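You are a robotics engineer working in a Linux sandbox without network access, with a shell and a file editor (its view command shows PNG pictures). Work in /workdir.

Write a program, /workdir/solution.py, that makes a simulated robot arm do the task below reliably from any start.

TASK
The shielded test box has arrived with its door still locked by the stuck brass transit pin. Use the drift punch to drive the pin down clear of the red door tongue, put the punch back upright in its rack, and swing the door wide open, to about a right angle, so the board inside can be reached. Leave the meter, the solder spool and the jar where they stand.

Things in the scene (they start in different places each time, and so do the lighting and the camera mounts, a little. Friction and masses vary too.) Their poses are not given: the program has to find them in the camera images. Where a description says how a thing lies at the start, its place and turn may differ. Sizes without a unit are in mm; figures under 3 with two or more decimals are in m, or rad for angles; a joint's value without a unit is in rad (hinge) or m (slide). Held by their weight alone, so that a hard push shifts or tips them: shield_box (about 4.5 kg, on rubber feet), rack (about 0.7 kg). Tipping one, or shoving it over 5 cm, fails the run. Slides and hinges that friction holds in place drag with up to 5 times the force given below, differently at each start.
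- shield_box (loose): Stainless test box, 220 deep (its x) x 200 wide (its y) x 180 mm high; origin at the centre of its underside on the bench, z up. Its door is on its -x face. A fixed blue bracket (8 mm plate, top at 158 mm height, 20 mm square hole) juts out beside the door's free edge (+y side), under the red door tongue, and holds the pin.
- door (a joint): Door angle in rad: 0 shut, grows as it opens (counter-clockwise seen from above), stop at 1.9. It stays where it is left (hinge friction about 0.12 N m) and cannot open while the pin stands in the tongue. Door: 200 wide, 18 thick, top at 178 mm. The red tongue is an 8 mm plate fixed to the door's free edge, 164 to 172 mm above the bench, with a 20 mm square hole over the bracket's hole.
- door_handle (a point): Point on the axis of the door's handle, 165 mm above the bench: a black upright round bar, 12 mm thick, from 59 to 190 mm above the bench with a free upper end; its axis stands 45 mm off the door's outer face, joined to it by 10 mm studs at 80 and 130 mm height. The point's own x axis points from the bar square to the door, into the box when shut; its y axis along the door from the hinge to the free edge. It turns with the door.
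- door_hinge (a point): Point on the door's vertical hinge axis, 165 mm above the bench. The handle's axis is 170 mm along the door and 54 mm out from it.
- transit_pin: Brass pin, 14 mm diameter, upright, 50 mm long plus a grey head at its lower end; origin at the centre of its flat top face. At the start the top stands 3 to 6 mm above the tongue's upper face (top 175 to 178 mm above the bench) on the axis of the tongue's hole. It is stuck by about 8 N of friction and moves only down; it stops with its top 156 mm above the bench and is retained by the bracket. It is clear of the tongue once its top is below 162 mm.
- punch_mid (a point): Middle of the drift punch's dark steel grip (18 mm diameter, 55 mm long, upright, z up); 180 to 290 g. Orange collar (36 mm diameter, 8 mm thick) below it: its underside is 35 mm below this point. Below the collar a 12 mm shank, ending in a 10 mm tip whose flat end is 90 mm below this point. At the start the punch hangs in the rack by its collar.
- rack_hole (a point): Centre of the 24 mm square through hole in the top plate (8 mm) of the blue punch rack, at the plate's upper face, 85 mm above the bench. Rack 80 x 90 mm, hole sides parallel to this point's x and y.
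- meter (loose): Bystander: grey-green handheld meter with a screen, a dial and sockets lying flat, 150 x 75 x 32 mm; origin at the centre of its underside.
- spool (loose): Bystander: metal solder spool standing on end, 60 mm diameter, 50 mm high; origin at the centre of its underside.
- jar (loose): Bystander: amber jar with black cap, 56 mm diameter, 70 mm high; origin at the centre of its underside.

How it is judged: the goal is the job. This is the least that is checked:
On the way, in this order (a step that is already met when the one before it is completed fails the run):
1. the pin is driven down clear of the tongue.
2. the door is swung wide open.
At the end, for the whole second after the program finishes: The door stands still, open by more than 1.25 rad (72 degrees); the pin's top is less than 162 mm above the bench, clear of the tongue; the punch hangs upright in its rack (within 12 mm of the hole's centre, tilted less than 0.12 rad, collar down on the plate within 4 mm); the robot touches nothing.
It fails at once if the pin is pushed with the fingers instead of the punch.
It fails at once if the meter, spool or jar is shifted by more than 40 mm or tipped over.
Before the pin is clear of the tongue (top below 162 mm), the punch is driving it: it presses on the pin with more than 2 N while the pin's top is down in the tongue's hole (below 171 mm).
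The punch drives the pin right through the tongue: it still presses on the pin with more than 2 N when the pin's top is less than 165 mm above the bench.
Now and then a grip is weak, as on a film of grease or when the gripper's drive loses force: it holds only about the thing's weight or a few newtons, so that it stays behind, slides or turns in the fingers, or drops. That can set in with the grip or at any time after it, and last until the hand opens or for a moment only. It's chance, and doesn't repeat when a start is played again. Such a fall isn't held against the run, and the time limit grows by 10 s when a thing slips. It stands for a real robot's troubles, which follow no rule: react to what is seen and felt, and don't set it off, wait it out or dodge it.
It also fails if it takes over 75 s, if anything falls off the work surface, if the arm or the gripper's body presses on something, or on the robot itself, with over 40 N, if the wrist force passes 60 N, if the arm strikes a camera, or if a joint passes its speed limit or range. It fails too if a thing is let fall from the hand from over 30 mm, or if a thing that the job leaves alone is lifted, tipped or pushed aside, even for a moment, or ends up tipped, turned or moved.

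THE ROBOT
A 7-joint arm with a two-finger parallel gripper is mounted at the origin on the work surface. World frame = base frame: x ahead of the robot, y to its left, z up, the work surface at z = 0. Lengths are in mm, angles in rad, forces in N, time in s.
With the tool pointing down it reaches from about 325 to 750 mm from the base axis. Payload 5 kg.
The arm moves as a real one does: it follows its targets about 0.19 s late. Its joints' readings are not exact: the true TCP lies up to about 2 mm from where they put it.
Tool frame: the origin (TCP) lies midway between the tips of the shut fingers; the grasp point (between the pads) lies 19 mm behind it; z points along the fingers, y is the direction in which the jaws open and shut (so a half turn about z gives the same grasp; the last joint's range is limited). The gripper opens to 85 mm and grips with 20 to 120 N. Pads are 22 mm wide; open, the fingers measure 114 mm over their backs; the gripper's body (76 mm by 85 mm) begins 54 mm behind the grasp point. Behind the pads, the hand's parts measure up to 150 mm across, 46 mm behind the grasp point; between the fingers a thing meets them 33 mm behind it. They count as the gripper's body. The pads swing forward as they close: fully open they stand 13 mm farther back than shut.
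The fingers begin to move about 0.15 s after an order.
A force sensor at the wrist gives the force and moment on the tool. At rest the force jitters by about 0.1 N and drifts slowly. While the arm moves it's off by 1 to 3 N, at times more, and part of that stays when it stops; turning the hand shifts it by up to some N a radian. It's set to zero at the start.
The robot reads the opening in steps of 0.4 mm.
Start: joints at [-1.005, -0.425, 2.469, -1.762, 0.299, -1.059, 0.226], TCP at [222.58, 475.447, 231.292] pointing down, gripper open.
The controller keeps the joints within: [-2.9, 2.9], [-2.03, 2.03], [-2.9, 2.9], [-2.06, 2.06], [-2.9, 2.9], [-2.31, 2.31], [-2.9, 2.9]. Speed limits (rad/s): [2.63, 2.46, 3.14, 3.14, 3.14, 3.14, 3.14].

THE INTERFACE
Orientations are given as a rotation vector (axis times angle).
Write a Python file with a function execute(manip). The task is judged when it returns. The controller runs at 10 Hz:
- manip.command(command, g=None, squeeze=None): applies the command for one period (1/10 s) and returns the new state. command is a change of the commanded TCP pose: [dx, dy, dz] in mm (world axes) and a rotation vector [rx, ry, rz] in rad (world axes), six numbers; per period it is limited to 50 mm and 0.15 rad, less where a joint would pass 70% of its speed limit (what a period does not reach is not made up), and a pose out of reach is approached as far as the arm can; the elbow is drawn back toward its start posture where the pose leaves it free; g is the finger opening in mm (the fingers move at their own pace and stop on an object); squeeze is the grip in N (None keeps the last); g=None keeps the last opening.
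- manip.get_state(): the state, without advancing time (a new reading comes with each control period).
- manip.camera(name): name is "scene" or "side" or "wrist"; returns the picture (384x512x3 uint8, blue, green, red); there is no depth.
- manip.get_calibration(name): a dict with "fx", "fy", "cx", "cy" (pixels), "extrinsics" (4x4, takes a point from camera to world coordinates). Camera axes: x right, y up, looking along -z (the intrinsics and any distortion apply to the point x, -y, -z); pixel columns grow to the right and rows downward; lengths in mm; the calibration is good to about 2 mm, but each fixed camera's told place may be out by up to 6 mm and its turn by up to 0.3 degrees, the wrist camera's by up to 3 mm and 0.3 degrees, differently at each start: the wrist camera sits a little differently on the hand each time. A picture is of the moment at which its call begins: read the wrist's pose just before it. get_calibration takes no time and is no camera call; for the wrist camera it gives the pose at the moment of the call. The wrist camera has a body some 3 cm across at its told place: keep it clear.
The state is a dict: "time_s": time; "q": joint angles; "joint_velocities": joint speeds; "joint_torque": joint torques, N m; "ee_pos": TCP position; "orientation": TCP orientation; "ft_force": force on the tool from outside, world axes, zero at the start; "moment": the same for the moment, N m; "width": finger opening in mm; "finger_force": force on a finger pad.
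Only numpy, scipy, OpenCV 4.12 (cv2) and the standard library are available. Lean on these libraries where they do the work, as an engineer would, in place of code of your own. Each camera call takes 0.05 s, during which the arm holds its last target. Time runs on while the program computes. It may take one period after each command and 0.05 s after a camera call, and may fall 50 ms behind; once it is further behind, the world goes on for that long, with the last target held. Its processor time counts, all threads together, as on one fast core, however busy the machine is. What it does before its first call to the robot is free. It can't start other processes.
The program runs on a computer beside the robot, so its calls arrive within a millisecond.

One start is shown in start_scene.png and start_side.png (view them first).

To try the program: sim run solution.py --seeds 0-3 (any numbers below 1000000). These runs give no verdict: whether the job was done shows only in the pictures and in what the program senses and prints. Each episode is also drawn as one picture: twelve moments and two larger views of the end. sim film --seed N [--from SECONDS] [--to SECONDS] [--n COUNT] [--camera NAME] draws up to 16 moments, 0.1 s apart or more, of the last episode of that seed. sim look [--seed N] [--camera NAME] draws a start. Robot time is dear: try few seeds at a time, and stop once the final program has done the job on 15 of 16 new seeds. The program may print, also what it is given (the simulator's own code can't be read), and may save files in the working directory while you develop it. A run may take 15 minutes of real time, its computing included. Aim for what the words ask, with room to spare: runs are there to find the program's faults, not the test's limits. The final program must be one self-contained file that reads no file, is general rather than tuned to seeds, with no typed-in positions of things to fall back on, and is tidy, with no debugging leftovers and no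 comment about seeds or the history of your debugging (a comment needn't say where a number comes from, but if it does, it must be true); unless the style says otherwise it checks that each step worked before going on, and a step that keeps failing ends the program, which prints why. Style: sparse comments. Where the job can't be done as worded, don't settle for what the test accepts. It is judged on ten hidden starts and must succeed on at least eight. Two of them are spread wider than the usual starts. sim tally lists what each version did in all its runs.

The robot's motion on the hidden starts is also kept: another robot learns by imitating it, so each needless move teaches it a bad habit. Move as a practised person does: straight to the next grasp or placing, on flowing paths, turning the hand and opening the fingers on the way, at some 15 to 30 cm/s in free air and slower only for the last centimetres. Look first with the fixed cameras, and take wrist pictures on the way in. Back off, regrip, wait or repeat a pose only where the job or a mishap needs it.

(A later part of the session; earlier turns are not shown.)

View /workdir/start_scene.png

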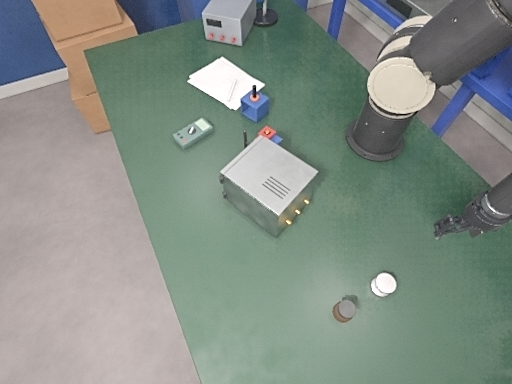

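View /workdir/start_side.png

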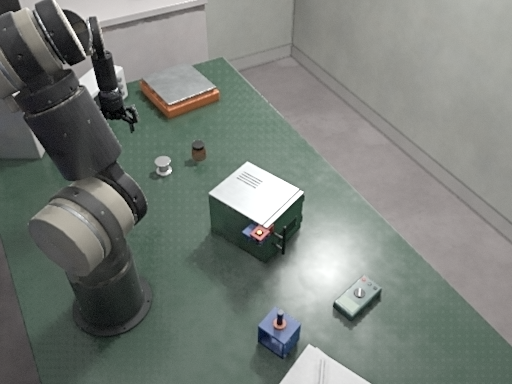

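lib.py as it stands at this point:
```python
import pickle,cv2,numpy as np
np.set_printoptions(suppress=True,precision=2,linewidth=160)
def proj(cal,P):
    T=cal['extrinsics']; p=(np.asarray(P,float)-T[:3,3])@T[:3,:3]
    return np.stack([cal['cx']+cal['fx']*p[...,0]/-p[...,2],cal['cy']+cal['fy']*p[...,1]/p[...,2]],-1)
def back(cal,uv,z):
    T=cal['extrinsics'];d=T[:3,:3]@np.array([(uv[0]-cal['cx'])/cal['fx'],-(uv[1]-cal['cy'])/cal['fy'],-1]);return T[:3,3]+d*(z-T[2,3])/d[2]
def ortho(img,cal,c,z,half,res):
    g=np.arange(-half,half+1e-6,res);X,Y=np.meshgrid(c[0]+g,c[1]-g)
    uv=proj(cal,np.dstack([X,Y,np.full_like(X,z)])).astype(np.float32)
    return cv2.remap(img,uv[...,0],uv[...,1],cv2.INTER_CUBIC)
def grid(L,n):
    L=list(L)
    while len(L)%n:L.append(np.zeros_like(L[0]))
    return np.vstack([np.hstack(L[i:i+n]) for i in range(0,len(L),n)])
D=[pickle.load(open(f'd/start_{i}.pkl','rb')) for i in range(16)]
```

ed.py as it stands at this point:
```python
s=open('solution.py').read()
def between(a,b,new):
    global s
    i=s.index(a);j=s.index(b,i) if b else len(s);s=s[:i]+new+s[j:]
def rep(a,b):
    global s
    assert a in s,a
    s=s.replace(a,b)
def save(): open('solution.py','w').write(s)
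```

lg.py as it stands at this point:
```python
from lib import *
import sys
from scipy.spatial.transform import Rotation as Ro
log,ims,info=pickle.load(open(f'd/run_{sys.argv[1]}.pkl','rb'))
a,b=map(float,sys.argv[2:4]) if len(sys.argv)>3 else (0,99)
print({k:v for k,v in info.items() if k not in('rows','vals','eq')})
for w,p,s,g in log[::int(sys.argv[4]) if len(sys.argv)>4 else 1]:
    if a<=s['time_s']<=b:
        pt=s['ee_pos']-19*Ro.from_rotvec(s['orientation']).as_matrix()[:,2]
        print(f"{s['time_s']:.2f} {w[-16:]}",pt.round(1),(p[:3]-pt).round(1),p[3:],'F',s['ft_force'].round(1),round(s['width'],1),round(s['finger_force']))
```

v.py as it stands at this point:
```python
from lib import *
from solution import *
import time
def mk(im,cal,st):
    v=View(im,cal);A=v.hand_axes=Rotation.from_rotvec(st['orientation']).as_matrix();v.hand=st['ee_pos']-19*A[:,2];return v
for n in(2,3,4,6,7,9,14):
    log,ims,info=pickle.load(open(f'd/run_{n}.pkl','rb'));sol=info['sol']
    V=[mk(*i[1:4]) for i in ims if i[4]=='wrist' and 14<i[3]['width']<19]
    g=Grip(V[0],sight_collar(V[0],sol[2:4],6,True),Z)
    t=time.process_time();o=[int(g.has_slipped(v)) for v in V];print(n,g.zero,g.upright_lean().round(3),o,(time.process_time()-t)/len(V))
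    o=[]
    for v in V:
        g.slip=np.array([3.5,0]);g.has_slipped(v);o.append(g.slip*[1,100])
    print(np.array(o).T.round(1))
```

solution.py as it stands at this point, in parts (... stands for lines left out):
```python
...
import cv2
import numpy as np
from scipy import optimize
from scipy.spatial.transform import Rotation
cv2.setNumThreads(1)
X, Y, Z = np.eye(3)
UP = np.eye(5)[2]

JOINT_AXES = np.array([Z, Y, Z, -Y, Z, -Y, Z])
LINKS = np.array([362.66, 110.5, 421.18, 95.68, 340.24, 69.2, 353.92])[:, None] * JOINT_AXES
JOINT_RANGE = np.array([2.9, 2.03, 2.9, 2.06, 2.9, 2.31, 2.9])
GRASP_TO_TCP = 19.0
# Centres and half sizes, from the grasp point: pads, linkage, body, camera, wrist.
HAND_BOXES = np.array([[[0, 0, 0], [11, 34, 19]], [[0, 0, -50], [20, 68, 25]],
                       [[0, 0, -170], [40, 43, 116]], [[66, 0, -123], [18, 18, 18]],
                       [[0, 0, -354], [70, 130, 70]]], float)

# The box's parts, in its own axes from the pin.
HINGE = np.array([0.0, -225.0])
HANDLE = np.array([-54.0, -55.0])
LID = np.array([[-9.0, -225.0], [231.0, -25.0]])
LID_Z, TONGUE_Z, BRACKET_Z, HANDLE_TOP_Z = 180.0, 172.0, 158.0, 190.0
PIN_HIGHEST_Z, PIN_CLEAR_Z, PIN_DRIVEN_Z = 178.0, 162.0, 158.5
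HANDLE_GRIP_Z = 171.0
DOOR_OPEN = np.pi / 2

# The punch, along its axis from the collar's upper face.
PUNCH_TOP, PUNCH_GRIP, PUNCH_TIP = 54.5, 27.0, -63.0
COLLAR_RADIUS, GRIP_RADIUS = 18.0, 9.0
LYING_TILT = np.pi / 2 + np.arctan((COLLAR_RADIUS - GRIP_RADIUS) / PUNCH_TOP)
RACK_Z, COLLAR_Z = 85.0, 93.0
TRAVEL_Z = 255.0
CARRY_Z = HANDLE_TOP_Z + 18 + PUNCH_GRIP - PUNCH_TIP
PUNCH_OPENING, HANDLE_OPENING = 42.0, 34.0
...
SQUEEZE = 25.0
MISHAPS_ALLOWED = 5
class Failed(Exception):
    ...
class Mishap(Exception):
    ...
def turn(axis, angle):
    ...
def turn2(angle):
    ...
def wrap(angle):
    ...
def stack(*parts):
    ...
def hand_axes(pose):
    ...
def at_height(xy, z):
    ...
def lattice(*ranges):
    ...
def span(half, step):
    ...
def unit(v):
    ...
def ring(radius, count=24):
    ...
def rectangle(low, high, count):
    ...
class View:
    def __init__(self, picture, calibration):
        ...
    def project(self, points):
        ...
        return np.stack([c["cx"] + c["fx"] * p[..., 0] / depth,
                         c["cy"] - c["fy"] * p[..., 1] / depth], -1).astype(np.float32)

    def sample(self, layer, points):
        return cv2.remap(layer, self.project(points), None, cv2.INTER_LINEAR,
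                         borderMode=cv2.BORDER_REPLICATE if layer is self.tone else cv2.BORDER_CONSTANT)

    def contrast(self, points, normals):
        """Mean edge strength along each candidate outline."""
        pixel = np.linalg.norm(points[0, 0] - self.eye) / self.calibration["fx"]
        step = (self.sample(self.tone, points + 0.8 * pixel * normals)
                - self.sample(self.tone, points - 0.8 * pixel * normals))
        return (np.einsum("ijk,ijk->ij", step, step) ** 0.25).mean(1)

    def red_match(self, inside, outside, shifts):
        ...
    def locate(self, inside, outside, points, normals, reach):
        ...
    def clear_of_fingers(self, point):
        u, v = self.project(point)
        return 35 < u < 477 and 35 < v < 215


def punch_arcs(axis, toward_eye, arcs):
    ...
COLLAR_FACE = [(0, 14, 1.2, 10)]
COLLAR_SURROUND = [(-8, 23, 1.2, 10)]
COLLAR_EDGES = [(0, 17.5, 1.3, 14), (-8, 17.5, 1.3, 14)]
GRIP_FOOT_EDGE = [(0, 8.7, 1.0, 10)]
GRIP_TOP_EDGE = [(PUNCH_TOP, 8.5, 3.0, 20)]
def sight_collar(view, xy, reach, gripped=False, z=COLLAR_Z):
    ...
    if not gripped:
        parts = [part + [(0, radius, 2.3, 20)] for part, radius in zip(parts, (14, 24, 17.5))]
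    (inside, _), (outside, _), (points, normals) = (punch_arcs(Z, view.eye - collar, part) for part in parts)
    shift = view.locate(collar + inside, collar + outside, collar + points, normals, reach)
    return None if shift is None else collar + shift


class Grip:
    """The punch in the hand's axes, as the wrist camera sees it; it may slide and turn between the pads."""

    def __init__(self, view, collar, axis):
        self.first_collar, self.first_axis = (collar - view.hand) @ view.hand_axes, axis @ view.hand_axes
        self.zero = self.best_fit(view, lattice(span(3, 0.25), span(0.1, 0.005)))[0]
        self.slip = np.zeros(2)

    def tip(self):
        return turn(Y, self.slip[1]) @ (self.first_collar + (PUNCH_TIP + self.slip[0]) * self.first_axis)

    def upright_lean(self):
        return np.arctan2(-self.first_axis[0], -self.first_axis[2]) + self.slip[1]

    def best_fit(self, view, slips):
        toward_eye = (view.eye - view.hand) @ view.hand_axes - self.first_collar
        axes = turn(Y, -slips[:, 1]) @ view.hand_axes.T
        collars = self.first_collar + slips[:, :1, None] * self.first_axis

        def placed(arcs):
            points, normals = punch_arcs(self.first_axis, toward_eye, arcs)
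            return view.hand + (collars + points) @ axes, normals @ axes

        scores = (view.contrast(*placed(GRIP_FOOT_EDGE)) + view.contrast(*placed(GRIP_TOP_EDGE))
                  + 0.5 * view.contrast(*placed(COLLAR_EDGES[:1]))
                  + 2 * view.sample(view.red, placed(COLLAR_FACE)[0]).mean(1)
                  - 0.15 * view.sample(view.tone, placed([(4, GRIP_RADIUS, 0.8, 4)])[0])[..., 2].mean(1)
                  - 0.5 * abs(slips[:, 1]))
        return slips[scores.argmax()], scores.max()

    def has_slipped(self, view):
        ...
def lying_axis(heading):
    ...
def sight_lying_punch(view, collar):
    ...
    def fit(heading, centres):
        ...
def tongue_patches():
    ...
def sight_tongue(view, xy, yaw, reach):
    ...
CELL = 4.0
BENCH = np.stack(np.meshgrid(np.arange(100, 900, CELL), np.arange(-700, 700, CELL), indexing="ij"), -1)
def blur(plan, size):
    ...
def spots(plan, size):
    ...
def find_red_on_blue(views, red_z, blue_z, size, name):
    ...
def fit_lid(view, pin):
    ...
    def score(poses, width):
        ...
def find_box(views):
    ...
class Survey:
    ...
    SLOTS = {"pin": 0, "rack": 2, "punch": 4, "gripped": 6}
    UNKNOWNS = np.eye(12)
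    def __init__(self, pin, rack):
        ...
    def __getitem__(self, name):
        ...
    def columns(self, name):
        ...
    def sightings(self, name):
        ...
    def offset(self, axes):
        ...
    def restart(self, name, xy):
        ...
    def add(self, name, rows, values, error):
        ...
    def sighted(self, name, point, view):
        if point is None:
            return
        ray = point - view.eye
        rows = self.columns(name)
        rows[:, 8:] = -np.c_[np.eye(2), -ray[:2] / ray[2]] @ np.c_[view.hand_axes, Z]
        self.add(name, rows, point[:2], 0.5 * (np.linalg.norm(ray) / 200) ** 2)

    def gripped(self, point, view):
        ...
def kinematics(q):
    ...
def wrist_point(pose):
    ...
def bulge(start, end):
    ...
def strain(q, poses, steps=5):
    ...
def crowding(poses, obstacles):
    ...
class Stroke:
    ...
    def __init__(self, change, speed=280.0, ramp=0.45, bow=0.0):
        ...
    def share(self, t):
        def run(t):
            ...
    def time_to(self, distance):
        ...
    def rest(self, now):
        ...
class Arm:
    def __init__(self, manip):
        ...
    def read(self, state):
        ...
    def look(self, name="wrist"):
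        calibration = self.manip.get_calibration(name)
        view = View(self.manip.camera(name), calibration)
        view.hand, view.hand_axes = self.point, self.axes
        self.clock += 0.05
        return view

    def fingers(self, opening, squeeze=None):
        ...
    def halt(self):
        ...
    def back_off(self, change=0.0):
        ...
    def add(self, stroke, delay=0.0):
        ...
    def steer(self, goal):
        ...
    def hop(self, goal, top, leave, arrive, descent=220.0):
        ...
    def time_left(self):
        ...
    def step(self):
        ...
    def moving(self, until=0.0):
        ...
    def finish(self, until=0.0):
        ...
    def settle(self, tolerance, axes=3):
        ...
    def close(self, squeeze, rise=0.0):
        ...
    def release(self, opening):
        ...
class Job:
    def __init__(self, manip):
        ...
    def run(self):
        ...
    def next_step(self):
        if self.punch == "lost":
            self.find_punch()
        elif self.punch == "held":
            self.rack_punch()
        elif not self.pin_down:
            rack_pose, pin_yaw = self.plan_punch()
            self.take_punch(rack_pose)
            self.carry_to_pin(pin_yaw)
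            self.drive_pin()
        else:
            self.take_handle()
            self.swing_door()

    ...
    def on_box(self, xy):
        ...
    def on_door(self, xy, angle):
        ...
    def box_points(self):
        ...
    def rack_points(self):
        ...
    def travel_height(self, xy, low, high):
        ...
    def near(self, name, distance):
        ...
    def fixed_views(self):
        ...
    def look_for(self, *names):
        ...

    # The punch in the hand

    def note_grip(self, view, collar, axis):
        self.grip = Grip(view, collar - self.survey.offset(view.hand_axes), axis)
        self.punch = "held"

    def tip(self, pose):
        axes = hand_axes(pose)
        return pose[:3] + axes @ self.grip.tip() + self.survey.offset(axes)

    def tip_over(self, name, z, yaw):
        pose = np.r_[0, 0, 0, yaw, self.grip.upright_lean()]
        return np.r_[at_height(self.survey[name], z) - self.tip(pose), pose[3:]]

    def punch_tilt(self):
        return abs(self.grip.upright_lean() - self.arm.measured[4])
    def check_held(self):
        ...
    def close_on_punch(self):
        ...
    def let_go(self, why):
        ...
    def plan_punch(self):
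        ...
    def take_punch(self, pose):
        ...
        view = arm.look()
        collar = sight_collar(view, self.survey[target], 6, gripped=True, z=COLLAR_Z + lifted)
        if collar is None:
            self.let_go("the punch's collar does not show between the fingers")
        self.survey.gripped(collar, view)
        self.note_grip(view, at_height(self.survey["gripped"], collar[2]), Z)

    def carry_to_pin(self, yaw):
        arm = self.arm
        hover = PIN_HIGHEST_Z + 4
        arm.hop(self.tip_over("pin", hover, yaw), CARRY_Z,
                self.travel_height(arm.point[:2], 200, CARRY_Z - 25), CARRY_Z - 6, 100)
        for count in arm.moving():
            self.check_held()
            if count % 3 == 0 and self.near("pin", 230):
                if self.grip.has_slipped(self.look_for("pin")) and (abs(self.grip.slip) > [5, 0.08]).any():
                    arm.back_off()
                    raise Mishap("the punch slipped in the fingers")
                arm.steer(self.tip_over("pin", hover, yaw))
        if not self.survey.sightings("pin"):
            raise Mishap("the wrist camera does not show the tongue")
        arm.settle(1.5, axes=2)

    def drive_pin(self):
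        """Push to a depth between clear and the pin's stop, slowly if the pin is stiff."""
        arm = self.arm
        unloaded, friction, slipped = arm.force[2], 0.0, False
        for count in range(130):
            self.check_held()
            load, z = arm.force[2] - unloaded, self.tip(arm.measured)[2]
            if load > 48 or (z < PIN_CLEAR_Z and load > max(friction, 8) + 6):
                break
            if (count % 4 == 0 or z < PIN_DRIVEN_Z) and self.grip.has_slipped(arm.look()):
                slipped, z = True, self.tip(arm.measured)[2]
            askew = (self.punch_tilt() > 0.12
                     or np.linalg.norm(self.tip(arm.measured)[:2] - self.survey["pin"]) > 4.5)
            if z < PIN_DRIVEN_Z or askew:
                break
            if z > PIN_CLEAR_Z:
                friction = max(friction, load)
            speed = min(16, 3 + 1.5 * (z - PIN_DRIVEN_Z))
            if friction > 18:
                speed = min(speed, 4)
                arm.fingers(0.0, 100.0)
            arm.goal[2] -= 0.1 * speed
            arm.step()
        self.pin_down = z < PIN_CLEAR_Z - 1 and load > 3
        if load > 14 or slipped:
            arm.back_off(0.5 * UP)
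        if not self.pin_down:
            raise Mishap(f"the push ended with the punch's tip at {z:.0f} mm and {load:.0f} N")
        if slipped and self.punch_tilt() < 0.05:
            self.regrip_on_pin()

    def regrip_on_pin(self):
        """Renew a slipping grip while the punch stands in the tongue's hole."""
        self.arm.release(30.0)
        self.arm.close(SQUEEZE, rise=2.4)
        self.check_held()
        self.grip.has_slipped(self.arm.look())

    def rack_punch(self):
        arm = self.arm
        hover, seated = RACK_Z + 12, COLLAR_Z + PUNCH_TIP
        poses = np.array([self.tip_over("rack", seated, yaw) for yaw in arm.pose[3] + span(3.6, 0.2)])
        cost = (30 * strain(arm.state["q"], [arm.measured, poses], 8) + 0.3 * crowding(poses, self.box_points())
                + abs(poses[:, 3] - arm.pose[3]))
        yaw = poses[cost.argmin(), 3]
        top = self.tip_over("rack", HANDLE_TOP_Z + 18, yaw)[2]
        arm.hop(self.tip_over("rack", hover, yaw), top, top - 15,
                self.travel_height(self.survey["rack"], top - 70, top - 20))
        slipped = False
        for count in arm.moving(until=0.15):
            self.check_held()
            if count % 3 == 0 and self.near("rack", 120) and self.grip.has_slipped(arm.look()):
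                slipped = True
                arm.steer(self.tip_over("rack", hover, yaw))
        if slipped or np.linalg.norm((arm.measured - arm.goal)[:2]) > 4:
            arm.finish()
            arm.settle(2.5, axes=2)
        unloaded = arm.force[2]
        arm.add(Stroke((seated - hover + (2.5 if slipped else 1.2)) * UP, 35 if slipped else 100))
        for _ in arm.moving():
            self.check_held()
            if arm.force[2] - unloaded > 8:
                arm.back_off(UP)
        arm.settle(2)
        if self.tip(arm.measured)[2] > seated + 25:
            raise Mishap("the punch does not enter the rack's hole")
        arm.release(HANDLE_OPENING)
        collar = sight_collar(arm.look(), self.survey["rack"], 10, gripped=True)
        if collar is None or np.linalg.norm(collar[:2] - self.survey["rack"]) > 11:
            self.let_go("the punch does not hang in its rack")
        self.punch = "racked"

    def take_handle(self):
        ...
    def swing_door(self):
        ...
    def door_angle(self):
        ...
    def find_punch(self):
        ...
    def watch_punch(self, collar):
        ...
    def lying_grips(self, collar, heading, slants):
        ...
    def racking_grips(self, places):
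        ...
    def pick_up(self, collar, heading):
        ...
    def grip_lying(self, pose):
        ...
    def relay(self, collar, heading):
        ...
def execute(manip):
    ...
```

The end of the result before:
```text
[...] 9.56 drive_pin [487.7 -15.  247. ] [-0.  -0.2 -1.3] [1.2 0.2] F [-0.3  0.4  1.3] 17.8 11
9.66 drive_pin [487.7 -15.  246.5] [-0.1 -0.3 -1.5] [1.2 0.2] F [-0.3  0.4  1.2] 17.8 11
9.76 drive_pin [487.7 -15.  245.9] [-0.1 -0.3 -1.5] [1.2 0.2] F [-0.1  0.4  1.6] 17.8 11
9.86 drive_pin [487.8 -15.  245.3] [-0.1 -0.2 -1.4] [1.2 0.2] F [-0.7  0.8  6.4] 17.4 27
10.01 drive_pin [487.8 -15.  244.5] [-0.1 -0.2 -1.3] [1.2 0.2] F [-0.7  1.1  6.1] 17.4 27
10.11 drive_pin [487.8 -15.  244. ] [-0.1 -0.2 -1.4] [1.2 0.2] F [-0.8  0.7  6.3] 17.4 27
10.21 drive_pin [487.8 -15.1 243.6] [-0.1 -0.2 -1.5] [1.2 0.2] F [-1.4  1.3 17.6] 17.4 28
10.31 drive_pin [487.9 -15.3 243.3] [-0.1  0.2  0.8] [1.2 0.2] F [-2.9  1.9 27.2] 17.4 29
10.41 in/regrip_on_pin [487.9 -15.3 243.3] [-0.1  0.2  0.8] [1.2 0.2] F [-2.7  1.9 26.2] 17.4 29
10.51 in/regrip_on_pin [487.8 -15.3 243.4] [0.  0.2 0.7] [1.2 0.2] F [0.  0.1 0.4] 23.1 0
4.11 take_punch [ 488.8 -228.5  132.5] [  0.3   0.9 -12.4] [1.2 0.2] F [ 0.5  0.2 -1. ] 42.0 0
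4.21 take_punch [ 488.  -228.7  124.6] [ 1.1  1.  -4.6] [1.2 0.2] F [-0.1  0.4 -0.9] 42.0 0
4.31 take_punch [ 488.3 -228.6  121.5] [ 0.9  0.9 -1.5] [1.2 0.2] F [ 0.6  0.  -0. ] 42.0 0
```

```bash
cd /workdir; cat > wv.py <<'E'
from lib import *
import sys
log,ims,info=pickle.load(open(f'd/run_{sys.argv[1]}.pkl','rb'));a,b=map(float,sys.argv[2:4])
full=len(sys.argv)>5
L=[cv2.putText(i[1].copy() if full else cv2.resize(i[1][130:330,195:315],None,fx=2.5,fy=2.5,interpolation=cv2.INTER_CUBIC),f"{i[3]['time_s']:.1f}",(5,20),0,.7,(0,255,255)) for i in ims if (full or i[4]=='wrist') and a<i[3]['time_s']<b]
cv2.imwrite(f'pics/{sys.argv[4]}.png',grid(L[:18],4 if full else 6))
E
python wv.py 11 1 7.8 a f; python wv.py 12 7.5 15.3 b; python - <<'E'
from lib import *
log,ims,info=pickle.load(open('d/run_11.pkl','rb'))
for k,e in info['eq'].items():
    for r,v in e: 
        if k!='camera':m=abs(r[...,:8]).max();print(k,v/m,round(1/m,2),r[...,11]/m)
print(info['sol'])
E
python lg.py 12 7.7 10.5
```

View /workdir/pics/a.png

View /workdir/pics/b.png

```text
pin [468.86 159.46] 6.0 [0. 0.]
pin [469.29 152.06] 0.72 [-0.13  0.65]
pin [468.72 153.69] 0.51 [0.02 0.18]
pin [468.55 159.18] 0.81 [ 0.23 -0.33]
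pin [468.35 159.17] 0.77 [0.3  0.06]
pin [468.59 156.33] 0.76 [0.33 0.22]
rack [ 404. -228.] 6.0 [0. 0.]
rack [ 402.48 -231.27] 1.07 [0.31 0.37]
rack [ 403.07 -229.9 ] 0.7 [0.33 0.22]
rack [ 403.29 -229.24] 0.45 [0.44 0.29]
punch [ 404. -228.] 6.0 [0. 0.]
gripped [ 402.25 -229.49] 6.0 [0. 0.]
gripped [ 402.25 -229.49] 0.34 [0.56 0.38]
gripped 504.4367638538131 0.24 0.0
[ 470.61  157.12  406.42 -227.76  404.   -228.    406.21 -226.96    1.98    0.33    3.25   -1.48]
{'box_yaw': np.float64(1.7157571058181342), 'door': 0.0, 'sol': array([ 404.1 ,  162.8 ,  472.5 , -208.32,  472.89, -206.84,  472.63, -206.89,   -0.2 ,    0.49,    0.26,   -0.38]), 'seen': {'camera': 0, 'pin': 7, 'rack': 3, 'punch': 4, 'gripped': 2}}
7.71 drive_pin [404.9 163.8 275.7] [-0.2  0.1 -2.2] [1.2 0.2] F [-0.2  0.  -1.9] 17.4 25
7.81 drive_pin [404.8 164.5 274.9] [-0.  -0.6 -3.1] [1.2 0.2] F [-0.3  0.5 -2.1] 17.4 25
7.91 drive_pin [404.6 164.8 273.6] [ 0.1 -0.9 -3.4] [1.2 0.2] F [-0.2 -0.1 -2. ] 17.4 25
8.01 drive_pin [404.7 164.5 272. ] [ 0.1 -0.6 -3.4] [1.2 0.2] F [-0.  -0.1 -2.1] 17.4 25
8.16 drive_pin [404.8 164.  269.7] [-0.1 -0.1 -2.6] [1.2 0.2] F [-0.6  0.2 -2.3] 17.4 25
8.26 drive_pin [404.9 164.  268.5] [-0.1 -0.1 -3.1] [1.2 0.2] F [-0.6  0.1  2.5] 17.4 26
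8.36 drive_pin [404.9 164.2 267.1] [-0.1 -0.3 -3.2] [1.2 0.2] F [-0.4 -0.   2.5] 17.4 26
8.46 drive_pin [404.8 164.2 265.5] [-0.1 -0.3 -3.3] [1.2 0.2] F [0.1 0.1 2.5] 17.4 26
8.61 drive_pin [404.8 164.  263.3] [-0.  -0.2 -2.6] [1.2 0.2] F [-0.5  0.3  2.1] 17.4 26
8.71 drive_pin [404.8 164.1 262.1] [-0.1 -0.2 -3. ] [1.2 0.2] F [-0.6  0.1  2.3] 17.4 26
8.81 drive_pin [404.8 164.2 260.7] [-0.1 -0.3 -3.2] [1.2 0.2] F [-0.1  0.3  2.7] 17.4 26
8.91 drive_pin [404.8 164.2 259.1] [-0.1 -0.3 -3.3] [1.2 0.2] F [-0.6  0.3  6.1] 17.4 28
9.06 drive_pin [404.8 164.1 257. ] [0.  0.2 2.6] [1.2 0.2] F [-0.4  1.2  5.5] 17.4 28
9.16 rack_punch [404.6 163.8 257.2] [0.2 0.4 4.9] [1.2 0.2] F [ 0.4  0.1 -0.7] 17.4 26
9.26 rack_punch [404.4 163.2 259.6] [ 0.4  1.  14.2] [1.2 0.2] F [-0.2 -0.1 -2.9] 17.4 25
9.36 rack_punch [404.8 162.9 266.1] [ 0.1  1.  22.4] [1.2 0.2] F [-0.7 -0.  -3.4] 17.4 25
9.46 rack_punch [405.1 163.3 277.5] [ 0.5 -3.4 17.5] [1.2 0.2] F [-0.4  0.6 -3.7] 17.1 25
9.56 rack_punch [405.5 163.3 287.9] [  2.4 -15.7   7.3] [1.2  0.19] F [ 0.5  0.8 -1.5] 17.1 25
9.66 rack_punch [406.8 158.2 293.3] [  5.  -31.8   1.9] [1.2  0.19] F [-0.   1.9 -1.6] 17.1 25
9.76 rack_punch [409.  142.6 295. ] [  7.7 -43.    0.2] [1.2  0.18] F [ 0.2  0.5 -2.5] 17.1 25
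9.86 rack_punch [413.4 119.9 295.7] [  8.4 -47.8  -0.5] [1.2  0.17] F [-0.6  0.5 -1.5] 17.1 25
9.96 rack_punch [418.2  94.5 296.1] [  8.6 -50.   -1. ] [1.2  0.16] F [ 0.6  0.3 -1.6] 17.1 25
10.06 rack_punch [422.8  69.1 296. ] [  9.  -52.1  -0.9] [1.2  0.15] F [ 0.5 -1.2 -1.6] 17.1 25
10.16 rack_punch [427.7  43.  295.7] [  9.2 -53.5  -0.5] [1.2  0.14] F [-0.8  0.6 -2.1] 17.1 25
10.26 rack_punch [432.8  16.  295.5] [  9.2 -54.   -0.3] [1.2  0.13] F [-0.1  0.2 -2.1] 17.1 25
10.36 rack_punch [437.9 -11.8 295.6] [  9.2 -53.8  -0.4] [1.2  0.12] F [ 0.1  0.2 -2. ] 17.1 25
10.46 rack_punch [442.3 -38.5 294.9] [  9.7 -54.6   0.3] [1.2  0.12] F [-0.5  0.2 -2.2] 17.1 25
```

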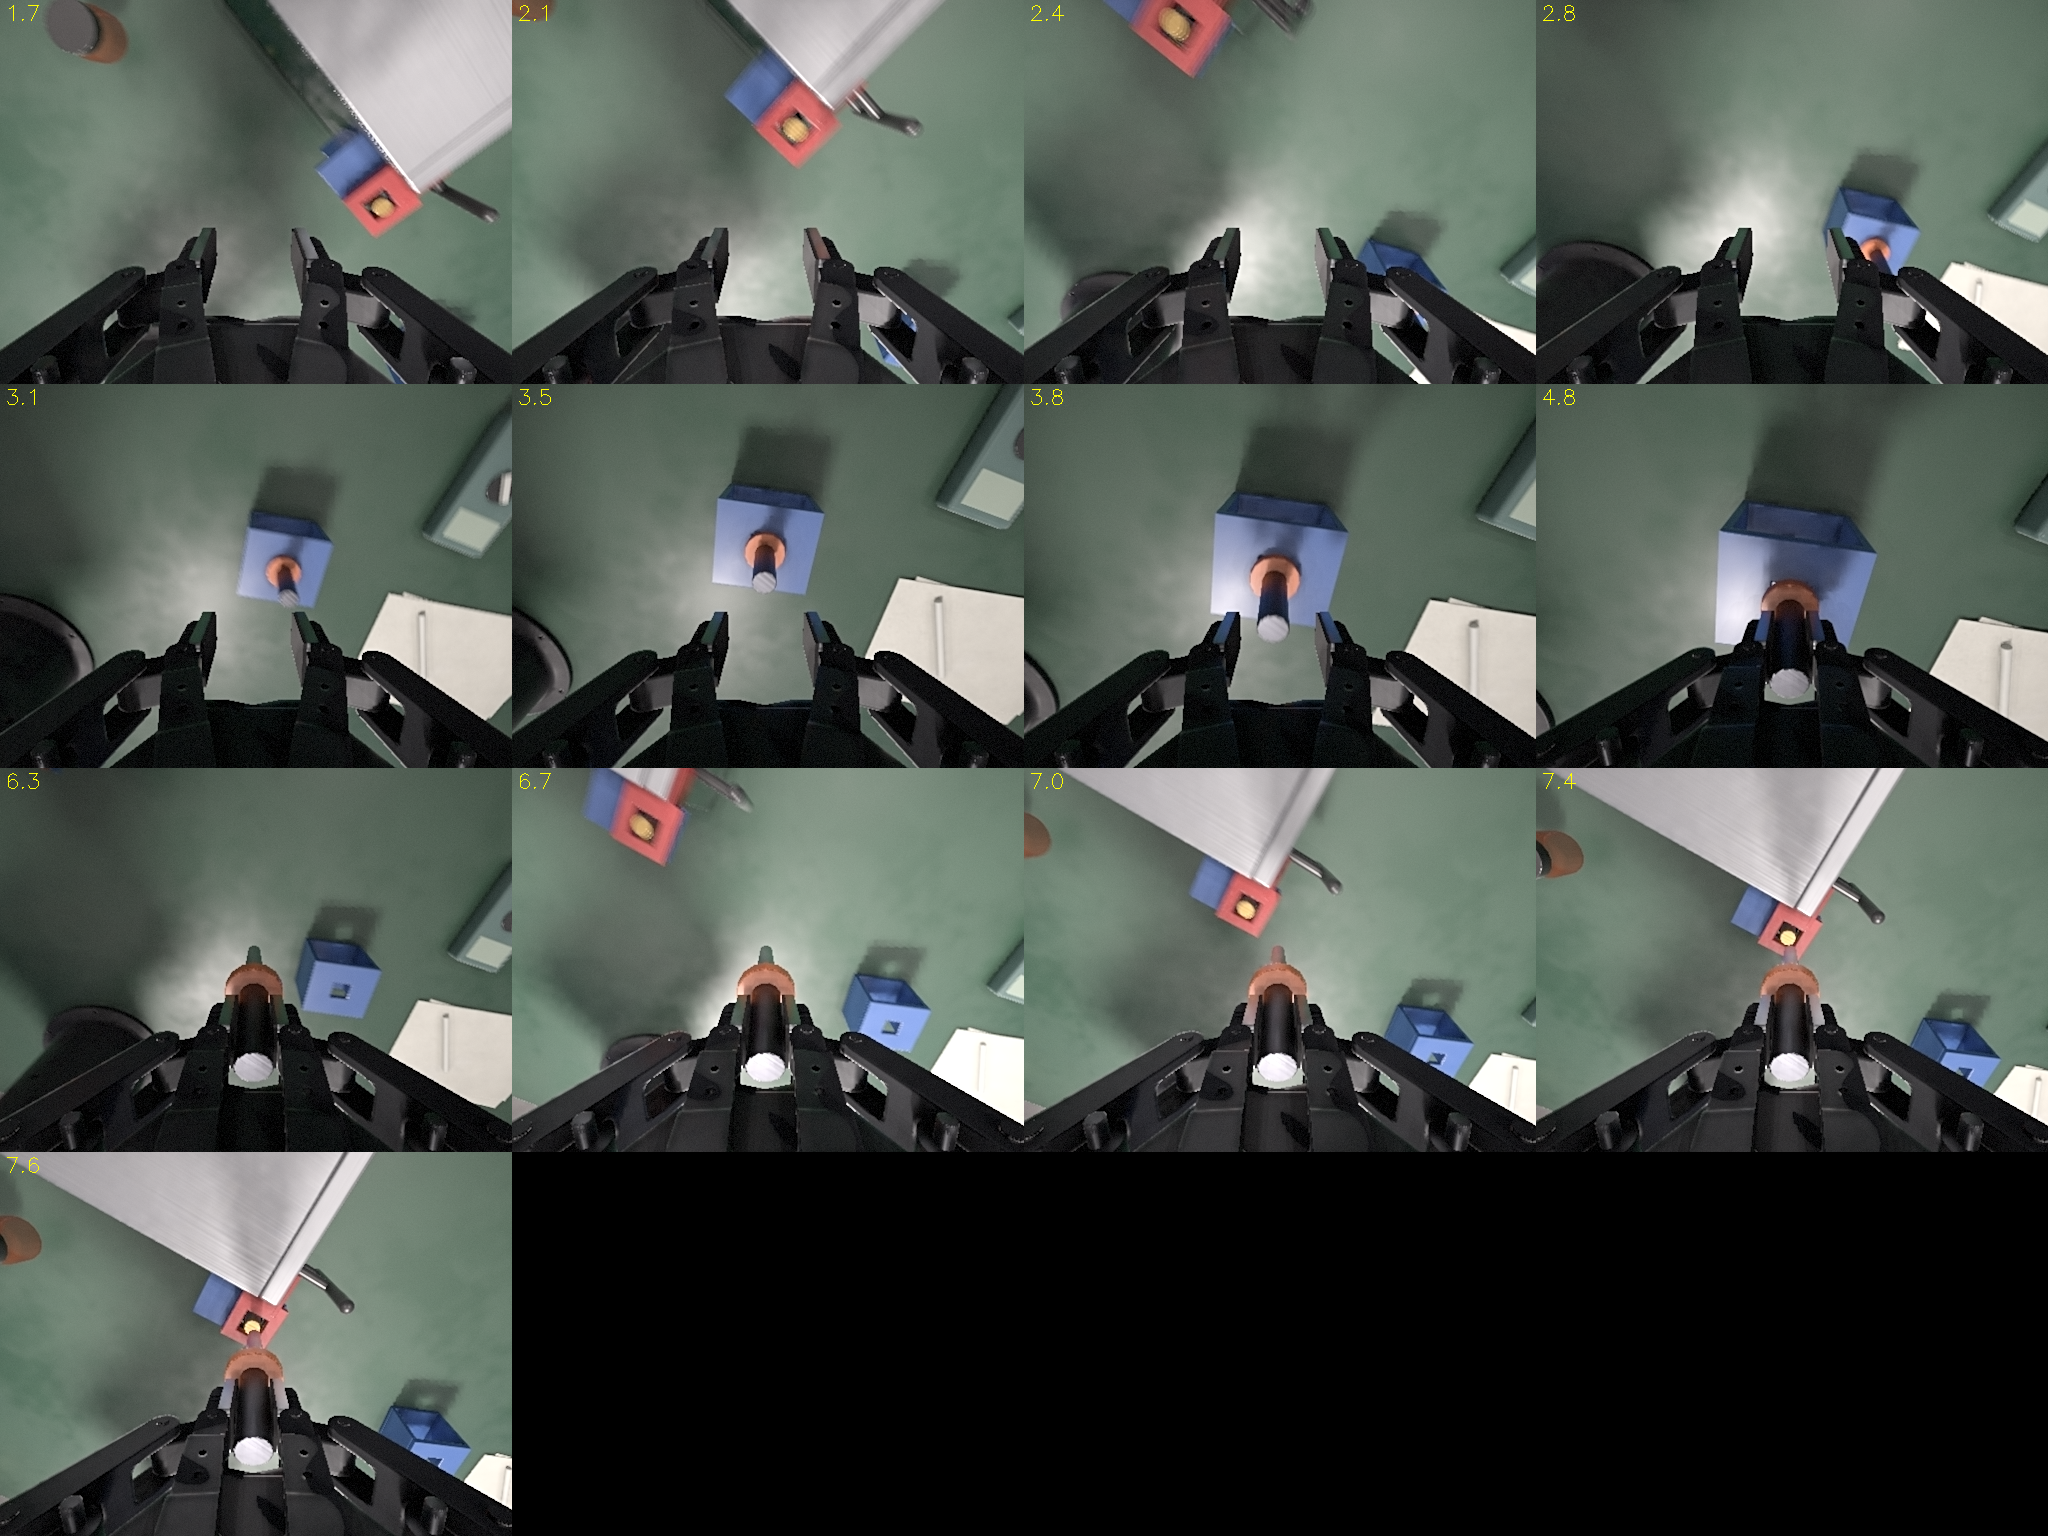

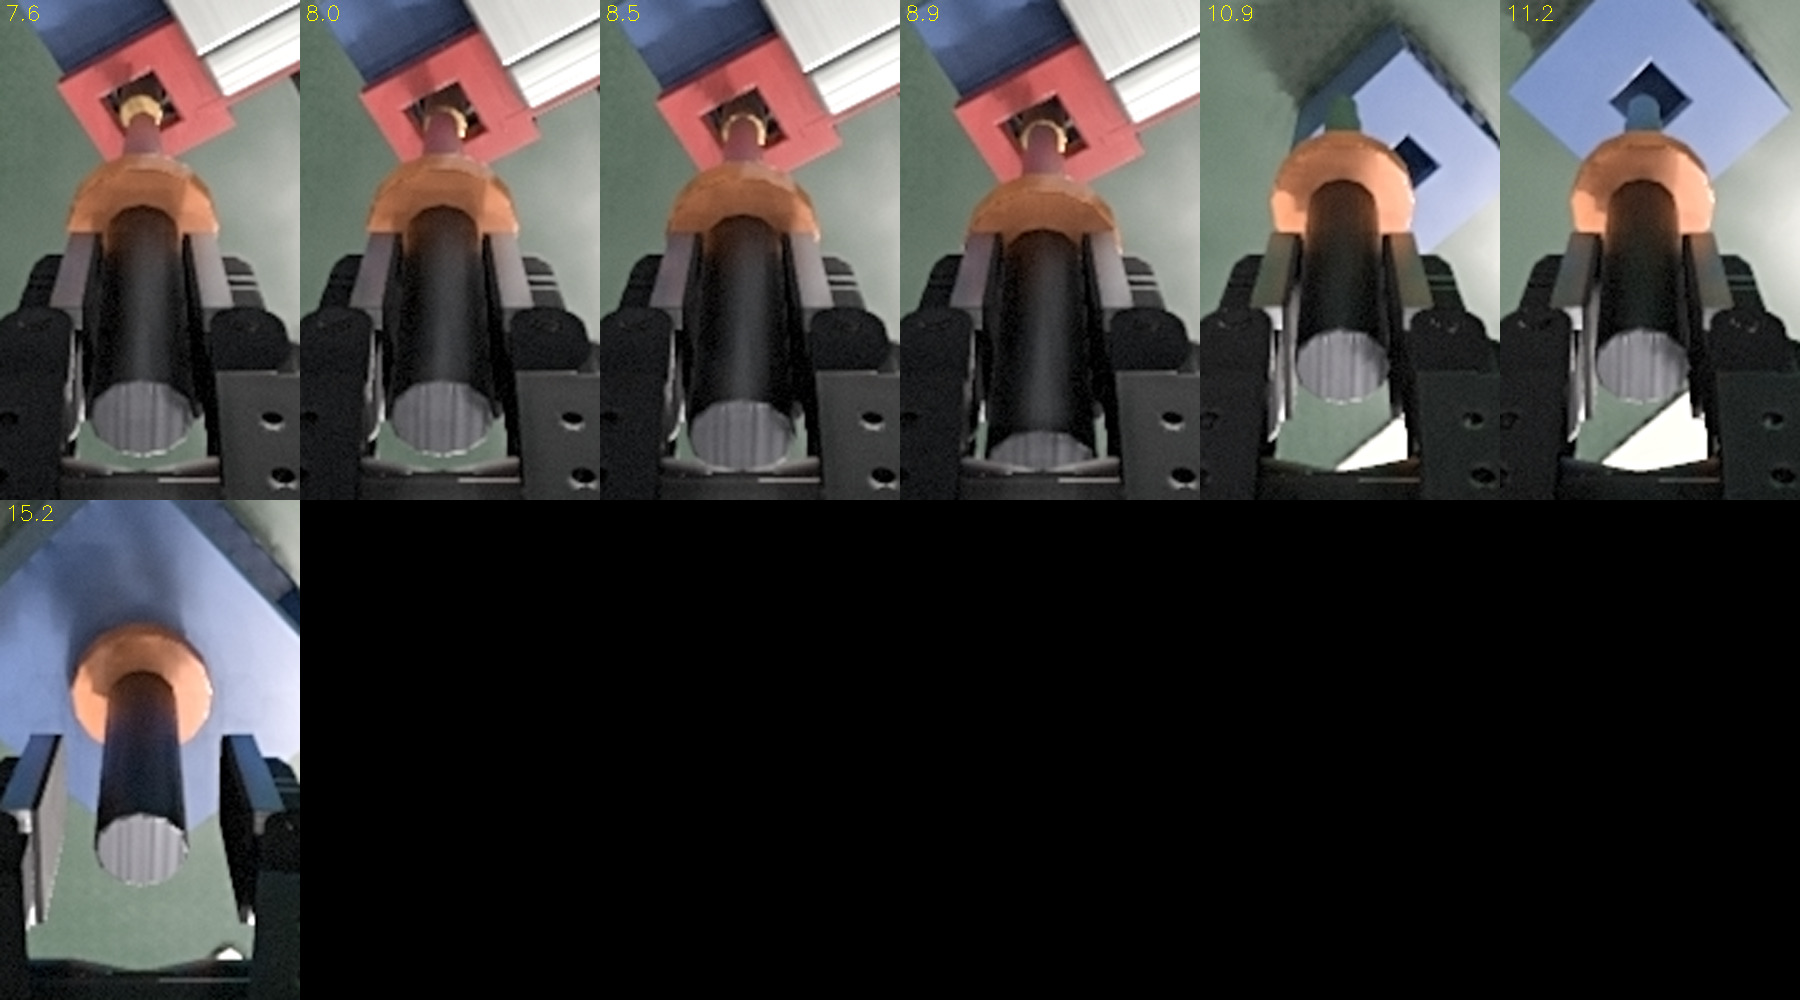

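```bash
cd /workdir; python lg.py 12 11 15.3 2 | cut -c1-130; python - <<'E'
from ed import *
rep('''    def contrast(self, points, normals):
        """Mean edge strength along each candidate outline."""''','''    def contrast(self, points, normals, weights=None):
        """Mean edge strength along each candidate outline."""''')
rep('''(np.einsum("ijk,ijk->ij", step, step) ** 0.25).mean(1)''','''np.average(np.einsum("ijk,ijk->ij", step, step) ** 0.25, axis=1, weights=weights)''')
rep("35 < v < 215","35 < v < FINGERTIP_ROW - 15")
rep("GRASP_TO_TCP = 19.0\n","GRASP_TO_TCP = 19.0\nFINGERTIP_ROW, PALM_ROW = 230, 308\n")
between("class Grip:","    def upright_lean",'''class Grip:
    """The punch in the hand's axes; slip is how far it has slid up and turned between the pads."""

    def __init__(self, view, collar, axis, camera_offset):
        self.hand, self.hand_axes, self.collar = view.hand, view.hand_axes, collar
        self.seen_collar, self.axis = (collar - camera_offset - view.hand) @ view.hand_axes, axis @ view.hand_axes
        self.zero = self.best_fit(view, lattice(span(3, 0.25), span(0.1, 0.005)))[0]
        self.slip = np.zeros(2)

    def tip(self):
        collar = (self.collar - self.hand) @ self.hand_axes
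        return turn(Y, self.slip[1]) @ (collar + (PUNCH_TIP + self.slip[0]) * self.axis)

''')
rep("self.first_axis","self.axis");rep("self.first_collar","self.seen_collar")
rep('''        scores = (view.contrast(*placed(GRIP_FOOT_EDGE)) + view.contrast(*placed(GRIP_TOP_EDGE))''','''        top = placed(GRIP_TOP_EDGE)
        scores = (view.contrast(*top, weights=(view.project(top[0])[..., 1] < PALM_ROW) + 0.02)
                  + view.contrast(*placed(GRIP_FOOT_EDGE))''')
rep("placed(COLLAR_FACE)[0]","placed([(0, 14, 0.7, 8)])[0]")
rep("Grip(view, collar - self.survey.offset(view.hand_axes), axis)","Grip(view, collar, axis, self.survey.offset(view.hand_axes))")
between("    def tip(self, pose):","    def tip_over",'''    def tip(self, pose):
        return pose[:3] + hand_axes(pose) @ self.grip.tip()

''')
rep("0.5 * (np.linalg.norm(ray) / 200) ** 2)","np.hypot(0.5 * (np.linalg.norm(ray) / 200) ** 2, view.smear))")
rep("        view.hand, view.hand_axes = self.point, self.axes\n","        view.hand, view.hand_axes = self.point, self.axes\n        view.smear = 0.06 * np.linalg.norm(self.pose[:3] - self.point)  # the lag measures the speed\n")
between("    def carry_to_pin","    def drive_pin",'''    def aim_at_pin(self, yaw):
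        slipped = self.grip.has_slipped(self.look_for("pin"))
        self.grip.collar[:2] = self.survey["gripped"]
        self.arm.steer(self.tip_over("pin", PIN_HOVER_Z, yaw))
        return slipped

    def carry_to_pin(self, yaw):
        """Returns whether the punch slipped on the way."""
        arm = self.arm
        arm.hop(self.tip_over("pin", PIN_HOVER_Z, yaw), CARRY_Z,
                self.travel_height(arm.point[:2], 205, CARRY_Z - 25), CARRY_Z - 6, 100)
        slipped = False
        for count in arm.moving():
            self.check_held()
            if count % 3 == 0 and self.near("pin", 230) and arm.time_left() > 0.15:
                slipped |= self.aim_at_pin(yaw)
        slipped |= self.aim_at_pin(yaw)
        if not self.survey.sightings("pin"):
            raise Mishap("the wrist camera does not show the tongue")
        arm.settle(1.8, axes=2)
        return slipped

''')
rep("PIN_HIGHEST_Z, PIN_CLEAR_Z, PIN_DRIVEN_Z = 178.0, 162.0, 158.5","PIN_HOVER_Z, PIN_CLEAR_Z, PIN_DRIVEN_Z = 182.0, 162.0, 158.5")
rep('''            self.carry_to_pin(pin_yaw)
            self.drive_pin()''','''            slipped = self.carry_to_pin(pin_yaw)
            self.drive_pin(slipped)''')
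rep("def drive_pin(self):","def drive_pin(self, slipped):")
rep("unloaded, friction, slipped = arm.force[2], 0.0, False","unloaded, friction = arm.force[2], 0.0")
between("            askew = (","            if z > PIN_CLEAR_Z",'''            if z < PIN_DRIVEN_Z or self.punch_tilt() > 0.2:
                break
''')
between("        if slipped and self.punch_tilt()","    def rack_punch",'''        if (slipped or arm.state["finger_force"] < 0.7 * SQUEEZE) and self.punch_tilt() < 0.1:
            self.regrip_on_pin()

    def regrip_on_pin(self):
        """Renew a failing grip while the punch stands in the tongue's hole."""
        arm = self.arm
        arm.release(30.0)
        arm.add(Stroke(max(self.grip.slip[0] - 2, 0) * UP))
        self.close_on_punch()
        self.grip.has_slipped(arm.look())

''')
between("        if slipped or np.linalg.norm((arm.measured","        if self.tip(arm.measured)[2] > seated",'''        if np.linalg.norm((arm.measured - arm.goal)[:2]) > 4:
            arm.finish()
            arm.settle(2.5, axes=2)
        unloaded = arm.force[2]
        unsure = slipped or abs(self.grip.upright_lean()) > 0.6
        for clearance, speed in ((14, 100), (1.2, 15)) if unsure else ((1.2, 100),):
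            arm.add(Stroke((self.tip_over("rack", seated + clearance, yaw) - arm.goal) * UP, speed))
            for _ in arm.moving():
                self.check_held()
                if arm.force[2] - unloaded > 8:
                    arm.back_off(UP)
        arm.settle(2)
''')
save()
E
cat > v.py <<'E'
from lib import *
from solution import *
def mk(im,cal,st):
    v=View(im,cal);A=v.hand_axes=Rotation.from_rotvec(st['orientation']).as_matrix();v.hand=st['ee_pos']-19*A[:,2];return v
for n in(1,2,3,4,6,7,8,9,10,11,12,13,14):
    log,ims,info=pickle.load(open(f'd/run_{n}.pkl','rb'));sol=info['sol']
    V=[mk(*i[1:4]) for i in ims if i[4]=='wrist' and 14<i[3]['width']<19 and i[3]['time_s']<15]
    g=Grip(V[0],sight_collar(V[0],sol[2:4],6,True),Z,0)
    o=[]
    for v in V:
        g.slip=np.array([-3.5,0]);g.has_slipped(v);o.append(g.slip*[1,100])
    print(n,g.zero);print(np.array(o).T.round(1))
E
OMP_NUM_THREADS=1 python v.py
```

```text
{'box_yaw': np.float64(1.7157571058181342), 'door': 0.0, 'sol': array([ 404.1 ,  162.8 ,  472.5 , -208.32,  472.89, -206.84,  472.
11.01 rack_punch [ 465.9 -184.2  281.1] [  7.1 -22.4 -35.6] [1.2  0.08] F [ 0.8 -1.3 -0.9] 17.1 25
11.21 rack_punch [ 470.7 -204.7  247. ] [  2.3  -2.7 -33.4] [1.2  0.15] F [ 0.6 -1.5 -2.9] 17.1 25
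11.46 rack_punch [ 470.5 -207.3  212.8] [  2.6  -0.  -10.4] [1.2 0.2] F [-1.1 -0.3 -2.6] 17.1 25
11.66 rack_punch [ 472.8 -202.8  203.6] [ 0.3 -4.5 -1.3] [1.2 0.2] F [ 0.1  0.6 -2.3] 17.1 25
11.86 rack_punch [ 473.3 -203.6  203.9] [-0.2 -3.7 -1.6] [1.2 0.2] F [-0.4  0.2 -2.4] 17.1 25
12.06 rack_punch [ 473.1 -204.2  203.7] [-0.  -3.2 -1.4] [1.2 0.2] F [-0.2  0.  -2. ] 17.1 25
12.26 rack_punch [ 472.7 -204.6  203. ] [ 0.2 -0.8 -0. ] [1.2 0.2] F [-0.3 -0.  -2.2] 17.1 25
12.46 rack_punch [ 472.4 -205.7  202.3] [ 0.6 -1.7  0. ] [1.2 0.2] F [-0.5  0.2 -2.5] 17.1 25
12.66 rack_punch [ 472.4 -207.5  201.7] [0.7 0.2 0.5] [1.2 0.2] F [-0.7  0.1 -2.3] 17.1 25
12.86 rack_punch [ 473.1 -207.2  201.5] [-0.  -0.2 -2.2] [1.2 0.2] F [-0.6  0.1 -2.1] 17.1 25
13.06 rack_punch [ 474.  -206.8  198.4] [-0.9 -0.6 -5.7] [1.2 0.2] F [ 0.   0.1 -2.4] 17.1 25
13.26 rack_punch [ 473.1 -207.2  191.5] [-0.  -0.1 -5.8] [1.2 0.2] F [-0.5 -0.1 -2. ] 17.1 25
13.46 rack_punch [ 473.  -207.2  184.6] [ 0.1 -0.1 -5.9] [1.2 0.2] F [-0.5  0.  -2.7] 17.1 25
13.66 rack_punch [ 473.1 -207.1  177.7] [ 0.  -0.3 -6. ] [1.2 0.2] F [-0.9 -0.2 -2.4] 17.1 25
13.86 rack_punch [ 473.  -207.1  170.7] [ 0.  -0.3 -6. ] [1.2 0.2] F [-0.3  0.  -1.4] 17.1 25
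14.06 rack_punch [ 473.  -207.1  163.7] [ 0.  -0.3 -6. ] [1.2 0.2] F [ 0.2 -0.1 -2. ] 17.1 25
14.26 rack_punch [ 473.  -207.1  156.7] [ 0.  -0.3 -6. ] [1.2 0.2] F [-0.  -0.1 -2.3] 17.1 25
14.46 rack_punch [ 473.  -207.1  149.7] [ 0.  -0.3 -6. ] [1.2 0.2] F [-0.   0.1 -2.3] 17.1 25
14.66 rack_punch [ 473.  -207.1  142.9] [ 0.1 -0.2 -4.2] [1.2 0.2] F [-0.3  0.7 -2.3] 17.1 25
14.86 rack_punch [ 472.8 -207.3  138.4] [ 0.3 -0.1 -0.6] [1.2 0.2] F [-0.5  0.1 -2. ] 17.1 25
15.06 rack_punch [ 473.1 -207.1  137.6] [ 0.  -0.2  0.3] [1.2 0.2] F [-0.4  0.1  0.3] 23.1 0
1 [ 0.   -0.01]
[[-0.  -0.  -0.3 -0.3 -0.3 -0.3 -0.3 -0.3 -0.  -0.  -0.  -0.  -0.  -0. ]
 [ 0.2  0.2  0.7  0.2  0.2  0.7  0.2  0.2 -0.3 -0.3 -0.3  0.2  0.2  1. ]]
2 [-0.5  -0.03]
[[-0.1 -0.1 -0.1 -0.1  0.2  0.5  0.2  0.2  0.2 -0.1 -0.  -0.1 -0.1]
 [ 0.2  0.2  0.2  0.2  0.2  1.7 -0.3 -0.3  0.2  0.2  0.2  0.2  0.2]]
3 [ 0.5  -0.02]
[[ 0.  -0.3 -0.5 -0.3 -0.3 -0.3 -0.2 -0.3  0.  -0.3 -0.5  0.  -0.3]
 [-0.3 -0.3 -0.8 -0.3  0.2 -0.3 -0.3 -0.3 -0.3 -0.3 -0.8 -0.3  0.2]]
4 [-1.5  -0.03]
[[-0.1 -0.4 -0.9 -0.7 -0.7 -0.7 -0.7 -0.7 -0.9 -0.9 -0.9 -0.4 -0.4  7.1]
 [ 0.2 -0.1 -1.1 -0.6 -0.6 -0.6 -0.6 -0.6 -1.1 -1.1 -1.1 -0.6 -0.6 29.5]]
6 [ 0.25 -0.01]
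[[-0.  -0.  -0.3 -0.  -0.  -0.  -0.  -0.  -0.3 -0.  -0.  -0.  -0.3]
 [ 0.  -0.5 -0.5 -0.5  0.  -0.5 -0.5  0.  -0.5  0.  -0.5 -0.8 -0.5]]
7 [ 0.   -0.07]
[[ 0.  -0.   0.   0.8  0.3  0.8  0.8  0.8  0.   0.8 -0.   0.8  0.8  0.8]
 [ 0.4  0.6  0.4  2.9  1.4  2.9  2.9  2.9  0.4  2.9 -0.2  2.9  2.9  2.9]]
8 [ 0.25 -0.01]
[[-0.  -0.  -0.  -0.  -0.  -0.  -0.  -0.  -0.  -0.  -0.  -0.  -0.3]
 [ 0.   0.5  0.5  0.5  0.5  0.2  0.5  0.5  0.2  0.2  0.2  0.   0.2]]
9 [ 0.25 -0.01]
[[-0.  -0.  -0.  -0.3 -0.3 -0.  -0.  -0.  -0.3 -0.  -0.3 -0.  -0.  -0.  -0. ]
 [ 0.  -0.3 -0.3 -0.3 -0.3 -0.3 -0.3 -0.3 -0.8 -0.8 -0.8 -0.8 -0.3 -0.3 -0.3]]
10 [ 0.5  -0.04]
[[ 0.  -0.  -0.   0.  -0.2  0.   0.   0.   0.   0.   0.  -0.  -0.3]
 [-0.1 -0.1 -0.6 -0.1 -0.1 -0.6 -0.1 -0.1 -0.6 -0.6 -0.1 -0.6 -0.1]]
11 [ 0.25 -0.01]
[[-0.  -0.  -0.  -0.  -0.  -0.  -0.   0.3  0.2  0.2 -0.   0.2 -0.3 -0.  -0. ]
 [-0.3 -0.3 -0.3 -0.3 -0.3 -0.3 -0.3 -0.3 -0.3 -0.3 -0.3 -0.3 -0.8 -0.3 -0.3]]
12 [ 0.25 -0.01]
[[ -0.   -0.   -0.   -0.    0.2   0.2  -0.    4.   10.1 -12.  -12. ]
 [  0.    0.    0.    0.    0.    0.    0.    0.    0.    0.5   1. ]]
13 [ 0.25 -0.01]
[[-0.  -0.3 -0.  -0.3 -0.  -0.3 -0.3 -0.3 -0.3 -0.3 -0.3 -0.3  2.4  4.5  3.7  3.7  3.7  3.7]
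 [ 0.   0.   0.   0.   0.   0.   0.   0.   0.   0.   0.   0.   0.5  0.5  0.5  0.   0.5  0.5]]
14 [ 0.5  -0.01]
[[ 0.  -0.3 -0.  -0.2 -0.3  0.  -0.2 -0.2 -0.2  0.  -0.2 -0.3 -0.3]
 [-0.3 -0.3 -0.3 -0.3 -0.3 -0.3 -0.3 -0.3 -0.3  0.2 -0.3 -0.8 -0.3]]
```

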